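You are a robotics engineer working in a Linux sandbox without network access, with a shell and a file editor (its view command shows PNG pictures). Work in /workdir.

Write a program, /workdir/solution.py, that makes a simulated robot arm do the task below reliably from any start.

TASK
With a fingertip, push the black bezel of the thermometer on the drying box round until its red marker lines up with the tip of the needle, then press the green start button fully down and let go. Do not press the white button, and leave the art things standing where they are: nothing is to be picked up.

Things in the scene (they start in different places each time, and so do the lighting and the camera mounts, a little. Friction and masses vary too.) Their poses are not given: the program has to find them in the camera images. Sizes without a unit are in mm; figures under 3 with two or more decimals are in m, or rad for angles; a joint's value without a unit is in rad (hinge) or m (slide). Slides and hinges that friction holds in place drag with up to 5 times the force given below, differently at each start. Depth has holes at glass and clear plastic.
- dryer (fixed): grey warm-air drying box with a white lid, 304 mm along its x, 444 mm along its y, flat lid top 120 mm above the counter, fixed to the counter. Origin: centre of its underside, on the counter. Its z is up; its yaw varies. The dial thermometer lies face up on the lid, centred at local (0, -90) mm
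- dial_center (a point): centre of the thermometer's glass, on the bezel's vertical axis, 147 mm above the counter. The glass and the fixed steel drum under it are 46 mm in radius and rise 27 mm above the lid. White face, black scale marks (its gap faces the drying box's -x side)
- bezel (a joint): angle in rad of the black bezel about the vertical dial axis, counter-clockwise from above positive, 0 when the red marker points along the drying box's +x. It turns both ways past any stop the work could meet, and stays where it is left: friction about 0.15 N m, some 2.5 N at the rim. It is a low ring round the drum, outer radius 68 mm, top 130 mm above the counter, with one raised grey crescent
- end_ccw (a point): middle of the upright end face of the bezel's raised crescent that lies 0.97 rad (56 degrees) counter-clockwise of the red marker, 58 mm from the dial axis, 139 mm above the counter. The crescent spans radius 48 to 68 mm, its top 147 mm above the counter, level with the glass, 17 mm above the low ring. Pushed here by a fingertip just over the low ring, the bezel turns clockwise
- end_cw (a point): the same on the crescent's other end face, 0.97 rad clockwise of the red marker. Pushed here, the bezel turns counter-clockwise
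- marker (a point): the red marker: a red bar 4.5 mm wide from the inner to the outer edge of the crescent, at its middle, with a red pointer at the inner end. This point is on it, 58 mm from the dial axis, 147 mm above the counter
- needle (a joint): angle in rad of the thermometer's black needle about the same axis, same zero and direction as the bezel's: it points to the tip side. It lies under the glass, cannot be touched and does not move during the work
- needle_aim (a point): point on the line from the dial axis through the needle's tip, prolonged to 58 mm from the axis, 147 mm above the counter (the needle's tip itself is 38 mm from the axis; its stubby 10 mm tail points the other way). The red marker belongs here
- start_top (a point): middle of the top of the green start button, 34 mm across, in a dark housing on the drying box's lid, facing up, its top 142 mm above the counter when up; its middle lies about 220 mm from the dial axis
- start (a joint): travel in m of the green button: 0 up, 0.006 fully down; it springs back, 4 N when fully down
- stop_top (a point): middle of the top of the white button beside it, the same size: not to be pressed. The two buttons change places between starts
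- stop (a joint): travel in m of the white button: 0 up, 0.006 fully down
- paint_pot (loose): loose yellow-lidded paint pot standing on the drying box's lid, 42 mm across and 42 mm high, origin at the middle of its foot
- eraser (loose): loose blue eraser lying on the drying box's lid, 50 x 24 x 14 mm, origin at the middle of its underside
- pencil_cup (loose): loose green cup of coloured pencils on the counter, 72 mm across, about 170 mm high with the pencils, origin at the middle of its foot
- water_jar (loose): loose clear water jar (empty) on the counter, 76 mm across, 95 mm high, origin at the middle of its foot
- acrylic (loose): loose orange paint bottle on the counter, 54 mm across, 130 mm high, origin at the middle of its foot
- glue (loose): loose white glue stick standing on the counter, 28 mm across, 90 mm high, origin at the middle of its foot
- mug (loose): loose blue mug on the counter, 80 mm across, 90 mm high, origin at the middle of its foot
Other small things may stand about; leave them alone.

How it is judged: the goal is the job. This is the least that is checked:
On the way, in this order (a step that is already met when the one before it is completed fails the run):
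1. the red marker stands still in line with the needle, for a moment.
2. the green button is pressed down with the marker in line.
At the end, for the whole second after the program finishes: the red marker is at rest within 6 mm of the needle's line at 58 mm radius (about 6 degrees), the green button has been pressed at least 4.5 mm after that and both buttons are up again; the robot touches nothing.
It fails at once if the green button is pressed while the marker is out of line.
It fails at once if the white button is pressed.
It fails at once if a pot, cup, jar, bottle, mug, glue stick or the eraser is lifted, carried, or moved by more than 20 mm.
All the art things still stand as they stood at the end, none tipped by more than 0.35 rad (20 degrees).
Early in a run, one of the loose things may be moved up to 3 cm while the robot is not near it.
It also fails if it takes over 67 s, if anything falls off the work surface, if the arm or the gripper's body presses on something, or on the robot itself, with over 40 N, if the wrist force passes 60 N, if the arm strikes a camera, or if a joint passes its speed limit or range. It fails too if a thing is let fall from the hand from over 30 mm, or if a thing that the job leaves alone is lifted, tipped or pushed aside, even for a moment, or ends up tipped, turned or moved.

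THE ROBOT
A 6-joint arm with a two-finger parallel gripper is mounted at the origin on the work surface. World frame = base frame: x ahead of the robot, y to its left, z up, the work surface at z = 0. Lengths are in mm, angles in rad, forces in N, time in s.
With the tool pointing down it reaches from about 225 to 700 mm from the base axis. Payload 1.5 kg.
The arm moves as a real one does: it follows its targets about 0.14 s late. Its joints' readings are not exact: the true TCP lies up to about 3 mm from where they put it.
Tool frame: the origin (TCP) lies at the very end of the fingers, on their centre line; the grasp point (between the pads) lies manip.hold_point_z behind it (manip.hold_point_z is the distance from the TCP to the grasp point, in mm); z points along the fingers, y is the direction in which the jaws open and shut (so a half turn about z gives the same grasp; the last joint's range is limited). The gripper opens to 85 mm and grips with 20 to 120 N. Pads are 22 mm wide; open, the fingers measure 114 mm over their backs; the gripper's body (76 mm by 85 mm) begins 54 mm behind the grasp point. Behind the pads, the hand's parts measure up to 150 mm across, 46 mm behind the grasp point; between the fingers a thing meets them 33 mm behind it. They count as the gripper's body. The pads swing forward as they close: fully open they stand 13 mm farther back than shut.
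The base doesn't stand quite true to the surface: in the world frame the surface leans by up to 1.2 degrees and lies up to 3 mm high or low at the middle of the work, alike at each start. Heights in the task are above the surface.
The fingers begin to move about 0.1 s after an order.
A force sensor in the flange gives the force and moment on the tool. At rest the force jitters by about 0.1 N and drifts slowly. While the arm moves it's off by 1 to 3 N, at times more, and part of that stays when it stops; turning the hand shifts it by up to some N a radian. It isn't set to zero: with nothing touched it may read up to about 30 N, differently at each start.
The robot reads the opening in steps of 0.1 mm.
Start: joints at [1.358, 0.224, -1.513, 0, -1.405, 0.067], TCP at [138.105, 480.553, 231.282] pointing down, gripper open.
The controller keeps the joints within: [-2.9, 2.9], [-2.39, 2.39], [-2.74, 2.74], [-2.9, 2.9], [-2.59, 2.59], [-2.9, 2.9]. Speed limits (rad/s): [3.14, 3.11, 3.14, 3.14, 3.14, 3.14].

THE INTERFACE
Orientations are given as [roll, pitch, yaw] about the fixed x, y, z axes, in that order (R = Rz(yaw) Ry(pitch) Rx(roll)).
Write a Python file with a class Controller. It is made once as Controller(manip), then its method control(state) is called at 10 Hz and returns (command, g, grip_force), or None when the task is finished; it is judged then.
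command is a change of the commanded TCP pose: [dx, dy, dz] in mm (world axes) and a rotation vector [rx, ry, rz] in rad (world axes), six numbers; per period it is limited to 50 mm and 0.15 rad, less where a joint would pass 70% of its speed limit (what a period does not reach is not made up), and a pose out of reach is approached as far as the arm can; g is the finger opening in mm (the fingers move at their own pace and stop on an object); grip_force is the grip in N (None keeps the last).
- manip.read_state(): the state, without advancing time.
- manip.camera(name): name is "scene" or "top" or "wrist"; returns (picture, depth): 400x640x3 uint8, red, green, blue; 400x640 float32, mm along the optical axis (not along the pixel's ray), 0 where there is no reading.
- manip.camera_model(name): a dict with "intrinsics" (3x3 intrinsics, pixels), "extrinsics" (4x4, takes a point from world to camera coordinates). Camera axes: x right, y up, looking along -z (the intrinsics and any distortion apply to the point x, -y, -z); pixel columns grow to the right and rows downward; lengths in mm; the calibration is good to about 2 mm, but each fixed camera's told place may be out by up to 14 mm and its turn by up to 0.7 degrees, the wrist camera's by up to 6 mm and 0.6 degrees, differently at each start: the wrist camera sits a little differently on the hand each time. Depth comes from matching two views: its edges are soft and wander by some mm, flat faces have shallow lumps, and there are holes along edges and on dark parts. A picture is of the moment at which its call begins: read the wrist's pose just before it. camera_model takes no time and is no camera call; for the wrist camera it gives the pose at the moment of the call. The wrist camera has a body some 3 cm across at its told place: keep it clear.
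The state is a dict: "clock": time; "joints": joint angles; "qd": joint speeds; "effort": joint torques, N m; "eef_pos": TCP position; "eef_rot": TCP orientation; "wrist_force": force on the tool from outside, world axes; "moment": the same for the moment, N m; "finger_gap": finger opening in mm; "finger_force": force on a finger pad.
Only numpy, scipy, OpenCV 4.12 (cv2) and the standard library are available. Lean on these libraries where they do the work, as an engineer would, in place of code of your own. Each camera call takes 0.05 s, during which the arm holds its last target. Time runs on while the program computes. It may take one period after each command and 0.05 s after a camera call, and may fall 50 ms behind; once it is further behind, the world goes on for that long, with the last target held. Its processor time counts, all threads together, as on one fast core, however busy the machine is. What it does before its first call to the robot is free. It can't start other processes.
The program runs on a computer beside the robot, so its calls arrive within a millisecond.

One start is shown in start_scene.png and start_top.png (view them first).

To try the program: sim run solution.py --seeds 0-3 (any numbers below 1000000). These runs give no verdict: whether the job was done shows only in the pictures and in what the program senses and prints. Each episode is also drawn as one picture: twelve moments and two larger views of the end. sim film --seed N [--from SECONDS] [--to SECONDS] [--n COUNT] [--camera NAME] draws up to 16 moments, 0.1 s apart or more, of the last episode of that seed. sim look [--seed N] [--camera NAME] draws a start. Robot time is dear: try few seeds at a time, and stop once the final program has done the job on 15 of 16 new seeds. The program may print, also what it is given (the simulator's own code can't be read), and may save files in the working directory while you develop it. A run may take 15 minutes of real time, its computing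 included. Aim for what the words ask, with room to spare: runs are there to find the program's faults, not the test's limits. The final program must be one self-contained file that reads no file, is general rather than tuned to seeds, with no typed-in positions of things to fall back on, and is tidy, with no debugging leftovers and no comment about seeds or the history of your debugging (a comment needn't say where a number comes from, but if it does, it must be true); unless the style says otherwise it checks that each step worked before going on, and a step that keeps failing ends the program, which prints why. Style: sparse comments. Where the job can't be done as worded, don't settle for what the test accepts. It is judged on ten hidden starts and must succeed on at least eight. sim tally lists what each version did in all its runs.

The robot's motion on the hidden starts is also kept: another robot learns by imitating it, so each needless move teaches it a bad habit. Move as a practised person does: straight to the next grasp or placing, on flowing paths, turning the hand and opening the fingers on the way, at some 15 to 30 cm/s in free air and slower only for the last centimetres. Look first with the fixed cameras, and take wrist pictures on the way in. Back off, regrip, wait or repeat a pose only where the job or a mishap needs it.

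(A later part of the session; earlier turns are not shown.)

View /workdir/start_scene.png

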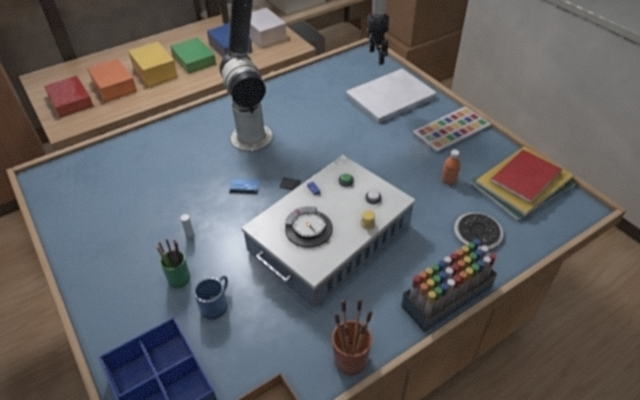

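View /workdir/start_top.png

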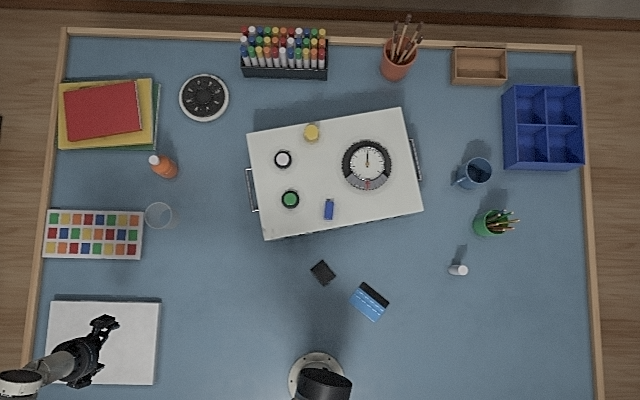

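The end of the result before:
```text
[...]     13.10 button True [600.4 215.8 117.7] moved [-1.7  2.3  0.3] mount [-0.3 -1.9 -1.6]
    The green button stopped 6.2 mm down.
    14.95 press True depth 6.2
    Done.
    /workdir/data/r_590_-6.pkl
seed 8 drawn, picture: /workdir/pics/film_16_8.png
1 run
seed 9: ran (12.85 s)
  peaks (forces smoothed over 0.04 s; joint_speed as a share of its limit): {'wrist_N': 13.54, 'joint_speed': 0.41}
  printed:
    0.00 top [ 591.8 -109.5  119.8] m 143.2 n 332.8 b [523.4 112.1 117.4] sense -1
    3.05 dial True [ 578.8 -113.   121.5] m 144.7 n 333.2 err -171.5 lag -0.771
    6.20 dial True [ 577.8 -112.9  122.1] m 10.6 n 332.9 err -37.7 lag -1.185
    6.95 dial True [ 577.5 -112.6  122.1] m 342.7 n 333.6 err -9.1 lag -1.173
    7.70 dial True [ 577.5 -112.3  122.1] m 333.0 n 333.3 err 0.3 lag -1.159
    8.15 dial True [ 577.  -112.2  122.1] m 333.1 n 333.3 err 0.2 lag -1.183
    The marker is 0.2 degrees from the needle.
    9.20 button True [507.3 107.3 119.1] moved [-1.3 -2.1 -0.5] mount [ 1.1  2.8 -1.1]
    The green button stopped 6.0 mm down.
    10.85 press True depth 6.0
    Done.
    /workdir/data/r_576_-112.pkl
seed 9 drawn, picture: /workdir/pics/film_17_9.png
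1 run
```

```bash
cd /workdir; sed -n '1,40p;255,500p' solution.py; awk 'length>100' solution.py; sim run solution.py --seeds 100-107
```

```text
"""Turn the thermometer's bezel until its marker meets the needle, then press the green button.

The shut fingers push an end of the bezel's crescent. The hand turns with the bezel, so the
contact stays the same and the wrist camera keeps marker and needle in view.
Poses are [x, y, z, yaw] with the tool pointing down; units are mm, rad, N and s.
"""
from dataclasses import dataclass

import cv2
import numpy as np
from scipy.spatial.transform import Rotation
from scipy.stats import theilslopes

DT = 0.1
GRIP = 100.0
WRIST_RANGE = 2.8

# Heights above the lid.
RING_H, NEEDLE_H, HUB_H, GLASS_H, BUTTON_H = 10.0, 22.5, 24.3, 27.0, 22.0
PUSH_H = RING_H + 8.0
CLEAR_H = GLASS_H + 25.0
CRUISE_H = 85.0
LOOK_H = 110.0

BUTTON_R, BUTTON_TRAVEL, BUTTON_TO_DIAL = 17.0, 6.0, 220.0
HUB_R = 4.0
PUSH_R = 64.0
CONTACT_LAG = 1.18  # angle by which the pushing fingertip trails the marker
LANDING_GAP = 0.17
IN_LINE = np.radians(3.5)
PAD_CORNER = np.array([11.0, 0.0, -6.0])  # depth picture's end of the pads' side face, tool frame

AIR_SPEED, NEAR_SPEED, TOUCH_SPEED = 280.0, 40.0, 12.0
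ACCEL = 700.0
ARM_LAG = 0.16
YAW_LEVER = 200.0  # a radian of yaw takes as long as this much travel
TURN_SPEED, TURN_ACCEL = 1.2, 2.5
BUMP_FORCE, JAM_FORCE, PRESS_FORCE = 12.0, 40.0, 9.0


def timed(path, start_speed, end_speed, gently):
    """Poses along a path, one per period, within the speed and acceleration limits."""
    def along(knots, values, at):
        return np.column_stack([np.interp(at, knots, column) for column in values.T])

    steps = np.diff(path, axis=0)
    lengths = np.maximum(np.linalg.norm(steps[:, :3], axis=1), YAW_LEVER * abs(steps[:, 3]))
    knots = np.r_[0, np.cumsum(lengths)]
    if knots[-1] < 0.05:
        return path[-1:]
    s, ds = np.linspace(0, knots[-1], int(knots[-1]) + 3, retstep=True)
    path = along(knots, path, s)
    bend = np.linalg.norm(np.gradient(np.gradient(path[:, :3], ds, axis=0), ds, axis=0), axis=1)
    limit = np.minimum(AIR_SPEED ** 2, ACCEL / (bend + 1e-9))
    if gently:
        limit = np.minimum(limit, (NEAR_SPEED + 2.5 * s[::-1]) ** 2)
    limit[0], limit[-1] = start_speed ** 2, end_speed ** 2
    speed = np.sqrt((limit + 2 * ACCEL * abs(s[:, None] - s)).min(axis=1))
    times = np.r_[0, np.cumsum(2 * ds / (speed[1:] + speed[:-1]))]
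    periods = int(np.ceil(times[-1] / DT))
    return along(times, path, np.linspace(0, times[-1], periods + 1)[1:])


class Controller:
    def __init__(self, manip):
        self.manip = manip
        self.state = manip.read_state()
        self.pose = np.r_[self.state["eef_pos"], self.state["eef_rot"][2]]
        self.velocity = np.zeros(4)
        self.mount = None
        self.dial = self.button = None
        self.script = self.run()

    def control(self, state):
        self.state = state
        return next(self.script, None)

    # Motion

    def step(self, pose):
        change = pose - self.pose
        self.pose, self.velocity = np.array(pose), change / DT
        return np.r_[change[:3], 0, 0, change[3]], 0.0, GRIP

    def travel(self, via, radius=50.0, end_speed=0.0, gently=False, until=lambda: False):
        """Flow past the via poses to the last one; True if cut short by `until`."""
        speed = np.linalg.norm(self.velocity[:3])
        ahead = [self.pose + self.velocity * speed / (2 * ACCEL)] if speed > NEAR_SPEED else []
        path = rounded(np.array([self.pose, *ahead, *via]), radius)
        for pose in timed(path, speed, end_speed, gently):
            if until():
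                return True
            yield self.step(pose)
        return False

    def force(self):
        return np.array(self.state["wrist_force"])

    def over(self, point, height, yaw=None):
        """Pose at a height above the lid, as near the given or present yaw as the wrist allows."""
        base = bearing(point, (0, 0))
        yaw = np.clip(self.pose[3] if yaw is None else yaw, base - WRIST_RANGE, base + WRIST_RANGE)
        return np.r_[self.dial.lid.above(point, height), yaw]

    def on_ring(self, angle, height):
        """Fingertip over the ring, where a hand with yaw `angle` faces the dial axis."""
        point = self.dial.centre[:2] - PUSH_R * np.array([np.cos(angle), np.sin(angle)])
        return self.over(point, height, angle)

    # Wrist camera

    def wrist_view(self):
        self.state = self.manip.read_state()
        view = View(self.manip, "wrist")
        if self.mount is None:
            self.mount = mount_error(view, self.state)
        if self.mount is None:
            return None
        view.eye = view.eye - Rotation.from_euler("xyz", self.state["eef_rot"]).apply(self.mount)
        return view

    def in_sight(self, point):
        """Whether a point on the lid lies in the wrist picture, clear of the fingers."""
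        axes = Rotation.from_euler("xyz", self.state["eef_rot"])
        x, y, _ = axes.apply(point - self.state["eef_pos"], inverse=True)
        return -8 < x < 90 and abs(y) < 50

    def look_at_dial(self, known_needle=None):
        """Update the dial from a wrist picture; True if it could be read."""
        view = self.wrist_view()
        lid = view and Lid.fit(view.cloud(4), self.dial.centre)
        if not lid:
            return False
        hub = find_disc(view, lid, self.dial.centre, HUB_H, HUB_R, is_brass)
        dial = hub is not None and read_dial(view, lid, hub, known_needle)
        if not dial:
            return False
        self.button = self.button + dial.centre - self.dial.centre
        self.dial = dial
        return True

    def look_at_button(self):
        """Update the green button from a wrist picture; True if it was in view."""
        view = self.wrist_view()
        lid = view and Lid.fit(view.cloud(4), self.button)
        if not lid:
            return False
        # The button's side shows too, so its outline is centred below its top.
        button = find_disc(view, lid, self.button, BUTTON_H - 4, BUTTON_R, is_green)
        if button is None:
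            return False
        self.button = button
        return True

    def glimpse(self, look, hover, what):
        """Look while moving on to the hover pose, and a few times more from there."""
        if (yield from self.travel([hover], until=look)):
            return
        for _ in range(4):
            yield self.step(self.pose)
            if look():
                return
        raise Failure(f"the wrist camera cannot make out the {what}")

    # The job

    def run(self):
        try:
            self.find_things()
            yield from self.set_marker()
            yield from self.press_start()
            print("Done.")
        except Failure as reason:
            print(f"Stopped: {reason}.")
            if self.dial and self.pose[2] < self.over(self.pose, CRUISE_H)[2]:
                yield from self.travel([self.over(self.pose, CRUISE_H)])

    def find_things(self):
        for name in ("top", "top", "scene"):
            found = survey(View(self.manip, name))
            if found:
                self.dial, self.button = found
                return
        raise Failure("the fixed cameras cannot find the dial and the green button")

    def landing_angle(self, sense):
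        return wrap(self.dial.marker - sense * (CONTACT_LAG + LANDING_GAP) + np.pi)

    def choose_sense(self):
        """+1 for counter-clockwise: the shorter way, unless the wrist cannot follow it."""
        base = bearing(self.dial.centre, (0, 0))

        def cost(sense):
            turn = (sense * self.dial.error) % (2 * np.pi)
            ends = self.landing_angle(sense) + sense * np.array([0, LANDING_GAP + turn])
            return turn + 10 * max(0, abs(ends - base).max() - WRIST_RANGE)

        return min((1, -1), key=cost)

    def set_marker(self):
        for _ in range(3):
            sense = self.choose_sense()
            angle = yield from self.land(sense)
            if angle is not None:
                angle = yield from self.push(sense, angle)
                yield from self.release(sense, angle)
            print(f"The marker is {np.degrees(self.dial.error):.1f} degrees from the needle.")
            if abs(self.dial.error) < IN_LINE:
                return
        raise Failure("the marker does not come into line with the needle")

    def land(self, sense):
        """Come down on the ring behind the crescent; the angle reached, or None after a bump."""
        angle = self.landing_angle(sense)
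        hover = self.on_ring(angle, CLEAR_H + 10)
        via = [self.on_ring(angle, LOOK_H), hover]
        if self.pose[2] < hover[2]:
            via.insert(0, self.over(self.pose, LOOK_H))
        yield from self.travel(via, until=lambda: self.in_sight(self.dial.centre))
        yield from self.glimpse(lambda: self.look_at_dial(self.dial.needle), hover, "dial")

        angle += wrap(self.landing_angle(sense) - angle)
        onward = angle + sense * LANDING_GAP / 2
        via = [self.on_ring(angle, CLEAR_H), self.on_ring(angle, PUSH_H),
               self.on_ring(onward, PUSH_H)]
        idle = self.force()
        bumped = yield from self.travel(via, radius=15.0, end_speed=NEAR_SPEED, gently=True,
                                        until=lambda: self.force()[2] - idle[2] > BUMP_FORCE)
        if not bumped:
            return onward
        self.velocity[:] = 0
        yield from self.travel([self.over(self.pose, CRUISE_H)])
        return None

    def push(self, sense, angle):
        """Sweep round the ring until the marker is seen in line; the angle reached."""
        idle = self.force()
        goal = angle + sense * (LANDING_GAP / 2 + (sense * self.dial.error) % (2 * np.pi))
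        speed = NEAR_SPEED / PUSH_R
        looked = False
        for _ in range(4):
            while sense * (goal - angle) > 1e-6:
                if np.linalg.norm(self.force() - idle) > JAM_FORCE:
                    raise Failure("the bezel is jammed")
                if not looked and sense * (goal - angle) < 0.5:
                    looked = True
                    if self.look_at_dial():
                        goal = angle + self.dial.error - sense * speed * ARM_LAG
                left = max(sense * (goal - angle), 0)
                braking = np.sqrt(2 * TURN_ACCEL * left + (TURN_ACCEL * DT / 2) ** 2)
                speed = min(TURN_SPEED, speed + TURN_ACCEL * DT, braking - TURN_ACCEL * DT / 2)
                angle += sense * min(speed * DT, left)
                yield self.step(self.on_ring(angle, PUSH_H))
            yield from self.settle()
            yield from self.glimpse(self.look_at_dial, self.pose, "dial")
            if sense * self.dial.error < IN_LINE * 2 / 3:
                break
            goal, speed = angle + self.dial.error, 0.0
        return angle

    def settle(self):
        for _ in range(5):
            yield self.step(self.pose)
            if abs(np.asarray(self.state["qd"])).max() < 0.05:
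                return

    def release(self, sense, angle):
        """Ease off the crescent and rise, reading the dial once more on the way up."""
        back = angle - sense * 0.06
        top = self.on_ring(back, CLEAR_H)
        yield from self.travel([self.on_ring(back, PUSH_H + 3), top], end_speed=100.0)
        yield from self.glimpse(self.look_at_dial, self.over(top, CRUISE_H), "dial")

    def press_start(self):
        for _ in range(3):
            hover = self.over(self.button, BUTTON_H + 45)
            climb = self.over(0.8 * self.pose + 0.2 * hover, CRUISE_H)
            via = [climb, self.over(self.button, CRUISE_H), hover]
            yield from self.travel(via, until=lambda: self.in_sight(self.button))
            yield from self.glimpse(self.look_at_button, hover, "green button")
            pressed = yield from self.press()
            yield from self.travel([self.over(self.pose, BUTTON_H + 30)])
            if pressed:
                yield from self.settle()
                return
        raise Failure("the green button does not go fully down")
seed 100: ran (11.6 s)
  peaks (forces smoothed over 0.04 s; joint_speed as a share of its limit): {'wrist_N': 12.93, 'joint_speed': 0.42}
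  printed:
    The marker is 0.6 degrees from the needle.
    The green button stopped 5.8 mm down.
    Done.
seed 101: ran (12.05 s)
  peaks (forces smoothed over 0.04 s; joint_speed as a share of its limit): {'wrist_N': 21.66, 'joint_speed': 0.41}
  printed:
    The marker is 0.1 degrees from the needle.
    The green button stopped 5.5 mm down.
    Done.
seed 102: ran (11.8 s)
  peaks (forces smoothed over 0.04 s; joint_speed as a share of its limit): {'wrist_N': 16.81, 'joint_speed': 0.42}
  printed:
    The marker is -0.7 degrees from the needle.
    The green button stopped 5.1 mm down.
    Done.
seed 103: ran (10.9 s)
  peaks (forces smoothed over 0.04 s; joint_speed as a share of its limit): {'wrist_N': 19.78, 'joint_speed': 0.41}
  printed:
    The marker is -0.4 degrees from the needle.
    The green button stopped 6.1 mm down.
    Done.
seed 104: ran (11.5 s)
  peaks (forces smoothed over 0.04 s; joint_speed as a share of its limit): {'wrist_N': 14.3, 'joint_speed': 0.42}
  printed:
    The marker is 1.2 degrees from the needle.
    The green button stopped 5.5 mm down.
    Done.
seed 105: ran (11.7 s)
  peaks (forces smoothed over 0.04 s; joint_speed as a share of its limit): {'wrist_N': 14.1, 'joint_speed': 0.41}
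  printed:
    The marker is -1.7 degrees from the needle.
    The green button stopped 5.5 mm down.
    Done.
seed 106: ran (12.1 s)
  peaks (forces smoothed over 0.04 s; joint_speed as a share of its limit): {'wrist_N': 16.39, 'joint_speed': 0.42}
  printed:
    The marker is 0.6 degrees from the needle.
    The green button stopped 6.4 mm down.
    Done.
seed 107: ran (12.15 s)
  peaks (forces smoothed over 0.04 s; joint_speed as a share of its limit): {'wrist_N': 15.35, 'joint_speed': 0.41}
  printed:
    The marker is -0.2 degrees from the needle.
    The green button stopped 5.6 mm down.
    Done.
seed 100 drawn, picture: /workdir/pics/film_25_100.png
seed 101 drawn, picture: /workdir/pics/film_25_101.png
seed 102 drawn, picture: /workdir/pics/film_25_102.png
seed 103 drawn, picture: /workdir/pics/film_25_103.png
seed 104 drawn, picture: /workdir/pics/film_25_104.png
seed 105 drawn, picture: /workdir/pics/film_25_105.png
seed 106 drawn, picture: /workdir/pics/film_25_106.png
seed 107 drawn, picture: /workdir/pics/film_25_107.png
8 run
```

```bash
cd /workdir; sim run solution.py --seeds 108-115 | grep -v drawn; cat > ends.py <<'E'
import cv2,glob,numpy as np
t=[]
for s in range(100,116):
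    im=cv2.imread(glob.glob(f'pics/film_*_{s}.png')[0]); c=cv2.resize(im[675+85:675+285,600+210:600+440],None,fx=2,fy=2,interpolation=cv2.INTER_CUBIC)
    cv2.putText(c,str(s),(5,22),0,.7,(0,255,255),2); t.append(c)
cv2.imwrite('a.png',np.vstack([np.hstack(t[i:i+4]) for i in range(0,16,4)]))
E
python3 ends.py; cp pics/film_*_111.png b.png; sim tally
```

View /workdir/a.png

View /workdir/b.png

```text
seed 108: ran (12.65 s)
  peaks (forces smoothed over 0.04 s; joint_speed as a share of its limit): {'wrist_N': 15.17, 'joint_speed': 0.41}
  printed:
    The marker is -0.1 degrees from the needle.
    The green button stopped 6.5 mm down.
    Done.
seed 109: ran (12.05 s)
  peaks (forces smoothed over 0.04 s; joint_speed as a share of its limit): {'wrist_N': 15.3, 'joint_speed': 0.42}
  printed:
    The marker is -0.2 degrees from the needle.
    The green button stopped 6.5 mm down.
    Done.
seed 110: ran (11.25 s)
  peaks (forces smoothed over 0.04 s; joint_speed as a share of its limit): {'wrist_N': 12.94, 'joint_speed': 0.41}
  printed:
    The marker is 0.0 degrees from the needle.
    The green button stopped 5.7 mm down.
    Done.
seed 111: ran (11.2 s)
  peaks (forces smoothed over 0.04 s; joint_speed as a share of its limit): {'wrist_N': 14.71, 'joint_speed': 0.42}
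  printed:
    The marker is -1.9 degrees from the needle.
    The green button stopped 6.0 mm down.
    Done.
seed 112: ran (11.75 s)
  peaks (forces smoothed over 0.04 s; joint_speed as a share of its limit): {'wrist_N': 12.07, 'joint_speed': 0.42}
  printed:
    The marker is 0.2 degrees from the needle.
    The green button stopped 6.0 mm down.
    Done.
seed 113: ran (11.95 s)
  peaks (forces smoothed over 0.04 s; joint_speed as a share of its limit): {'wrist_N': 14.98, 'joint_speed': 0.41}
  printed:
    The marker is 0.2 degrees from the needle.
    The green button stopped 5.7 mm down.
    Done.
seed 114: ran (12.95 s)
  peaks (forces smoothed over 0.04 s; joint_speed as a share of its limit): {'wrist_N': 16.69, 'joint_speed': 0.41}
  printed:
    The marker is -0.6 degrees from the needle.
    The green button stopped 5.9 mm down.
    Done.
seed 115: ran (12.0 s)
  peaks (forces smoothed over 0.04 s; joint_speed as a share of its limit): {'wrist_N': 13.45, 'joint_speed': 0.41}
  printed:
    The marker is 1.4 degrees from the needle.
    The green button stopped 6.0 mm down.
    Done.
8 run
version 1, grab.py: 1 runs, on seeds 0; peak wrist force 0 N, highest fall 0 mm, largest shift of a thing to be left alone 0 mm
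version 2, grab.py: 7 runs, on seeds 1-7; peak wrist force 0 N, highest fall 0 mm, largest shift of a thing to be left alone 0 mm
version 3, explore.py: 2 runs, on seeds 3,6; peak wrist force 1 N, highest fall 0 mm, largest shift of a thing to be left alone 0 mm
version 4, dev.py: 1 runs, on seeds 3; peak wrist force 22 N, highest fall 0 mm, largest shift of a thing to be left alone 0 mm
version 5, dev.py: 4 runs, on seeds 4-7; peak wrist force 21 N, highest fall 0 mm, largest shift of a thing to be left alone 0 mm
version 6, over.py: 1 runs, on seeds 8; peak wrist force 17 N, highest fall 0 mm, largest shift of a thing to be left alone 0 mm
version 7, under.py: 1 runs, on seeds 9; peak wrist force 14 N, highest fall 0 mm, largest shift of a thing to be left alone 0 mm
version 8, solution.py as it stands: 16 runs, on seeds 100-115; peak wrist force 22 N, highest fall 0 mm, largest shift of a thing to be left alone 0 mm
```

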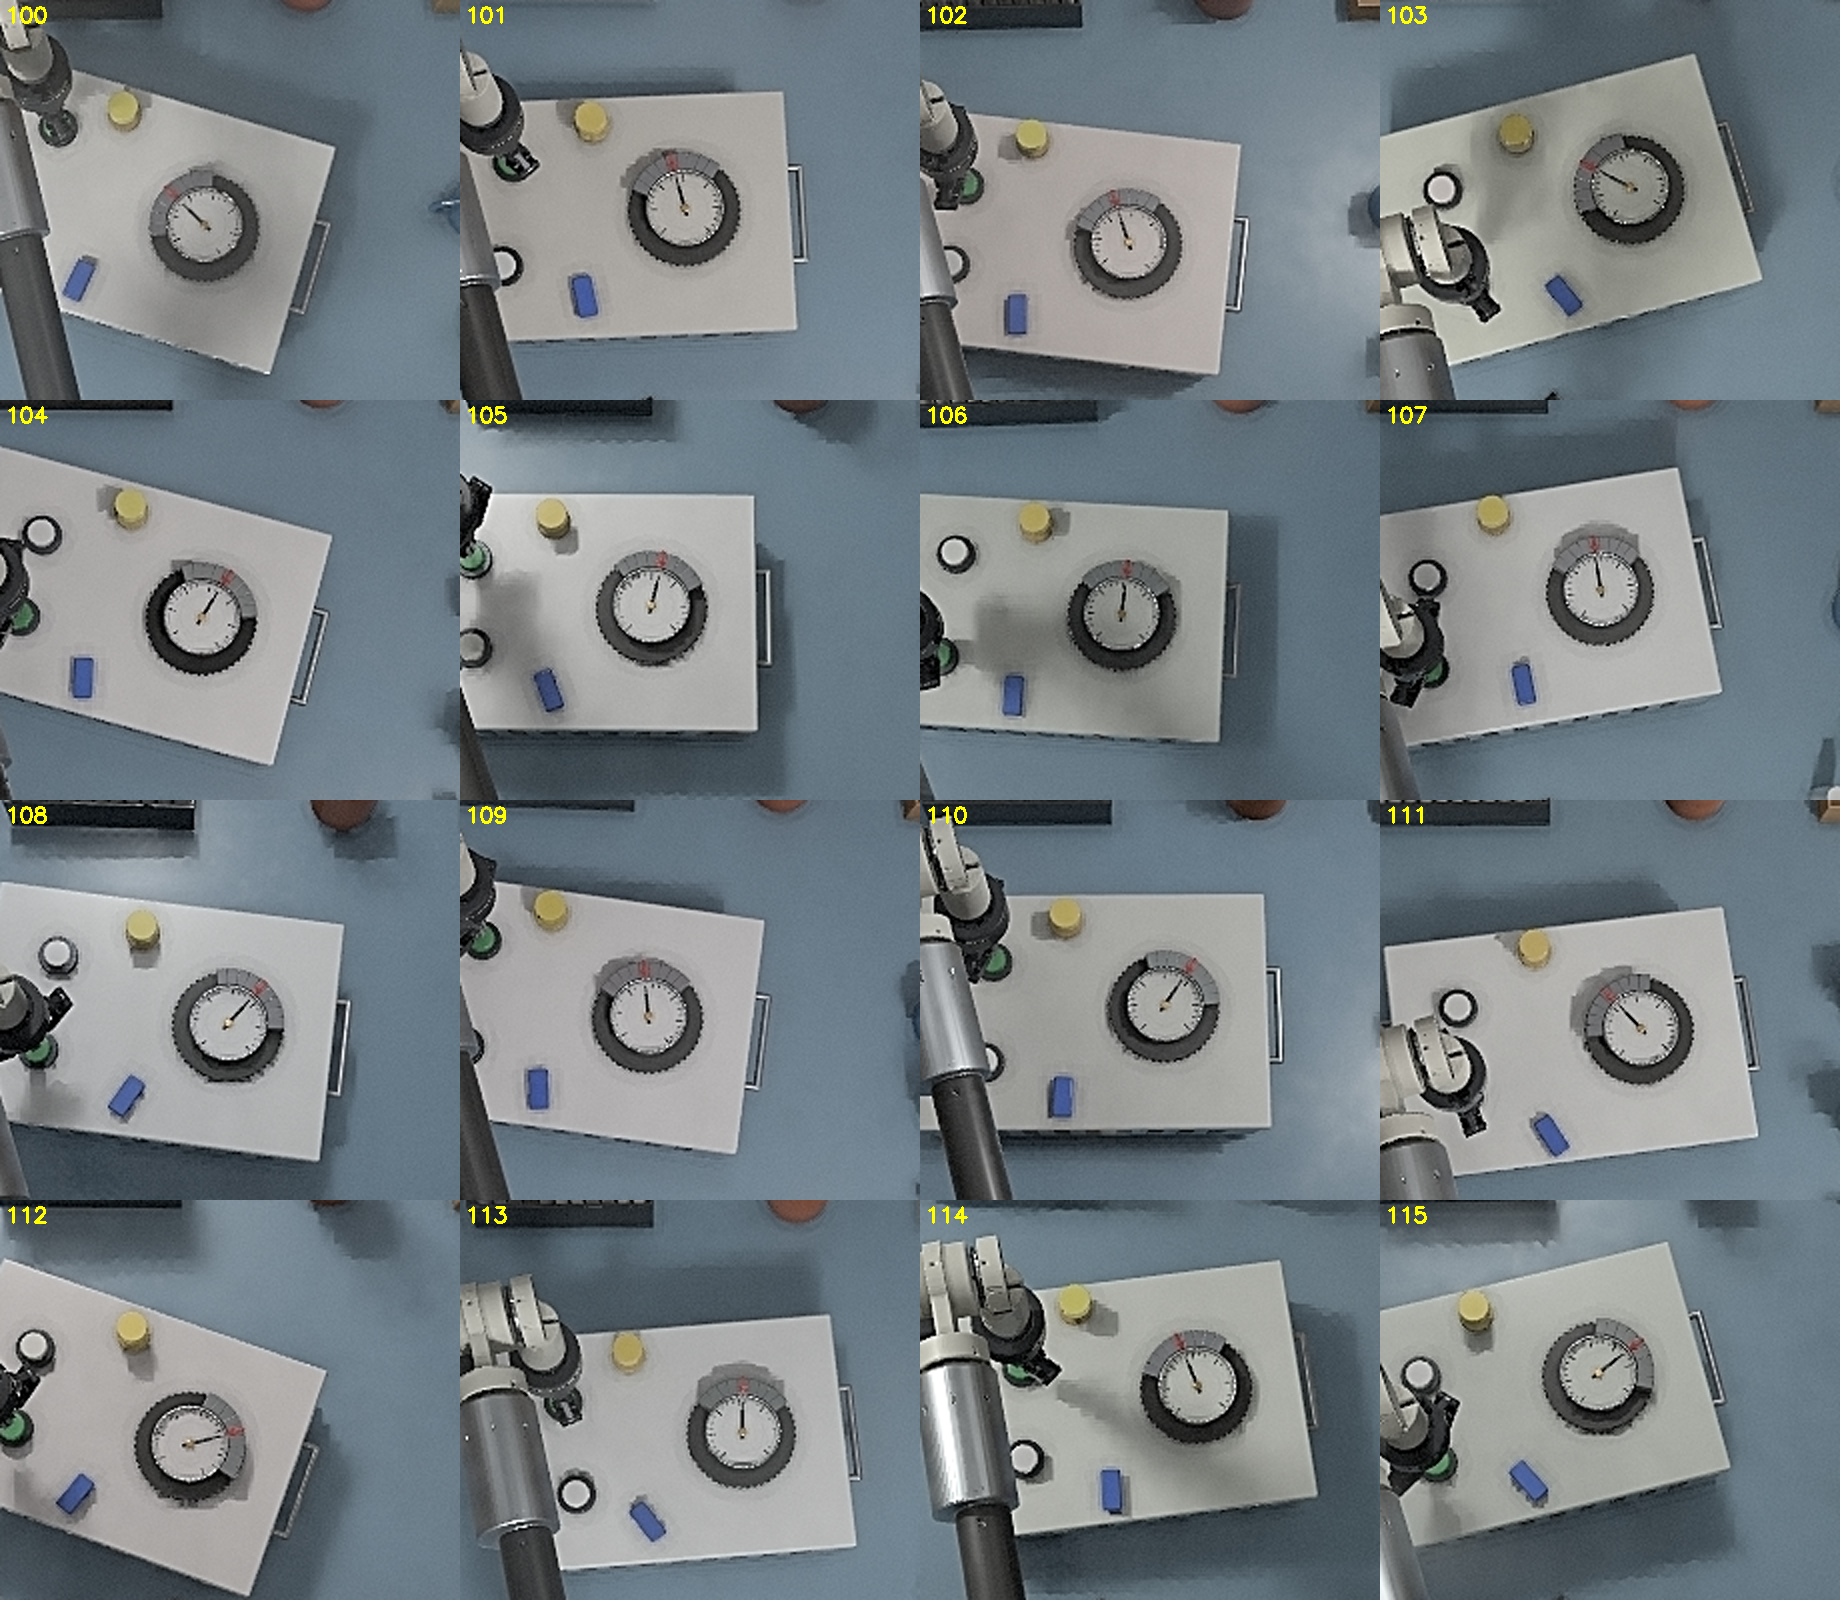

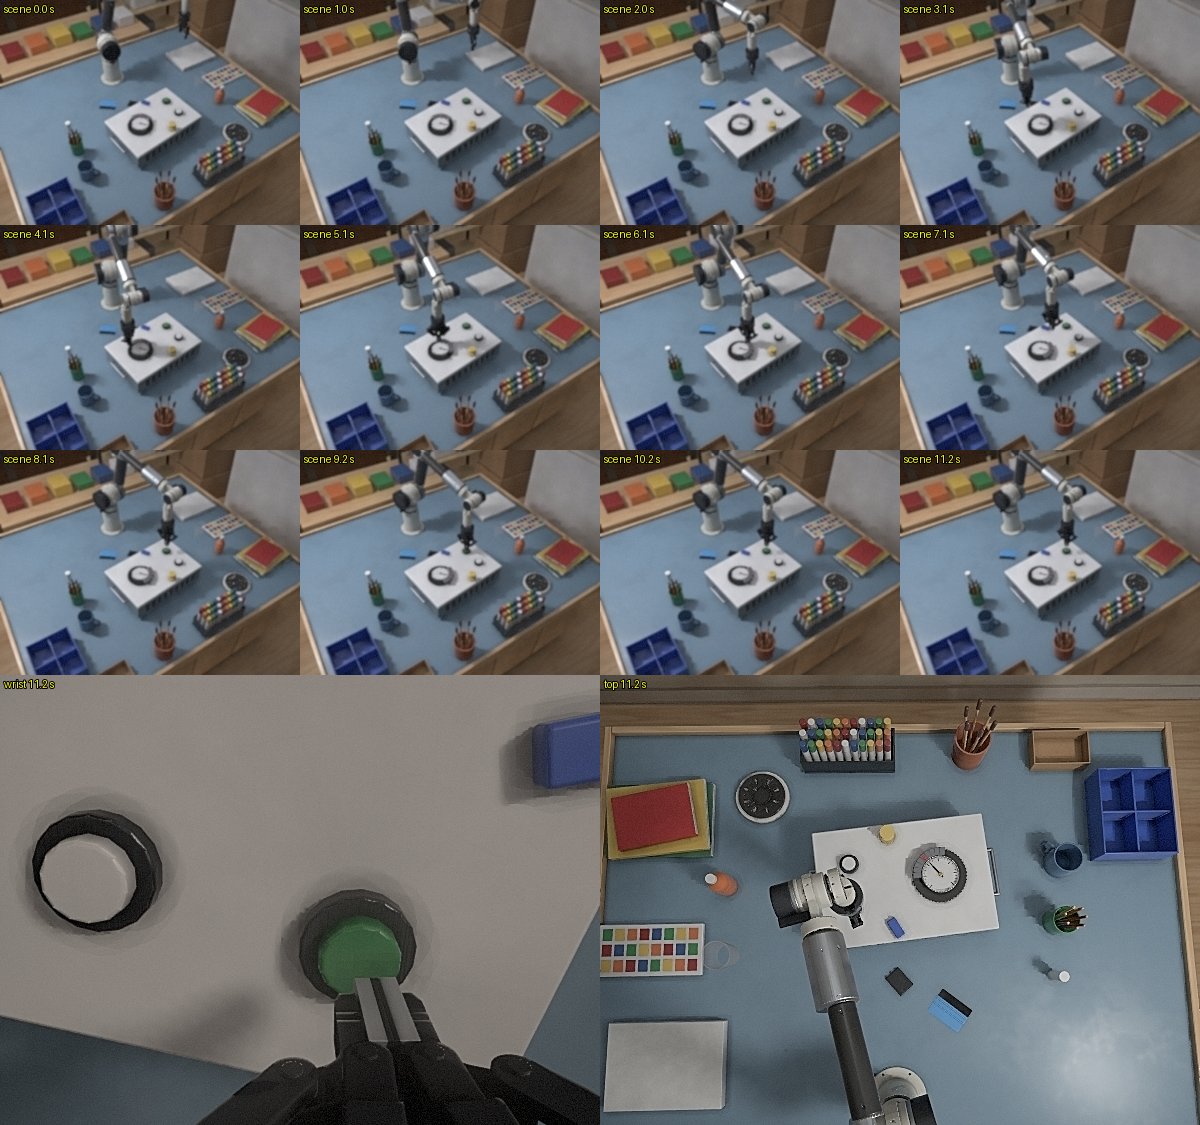

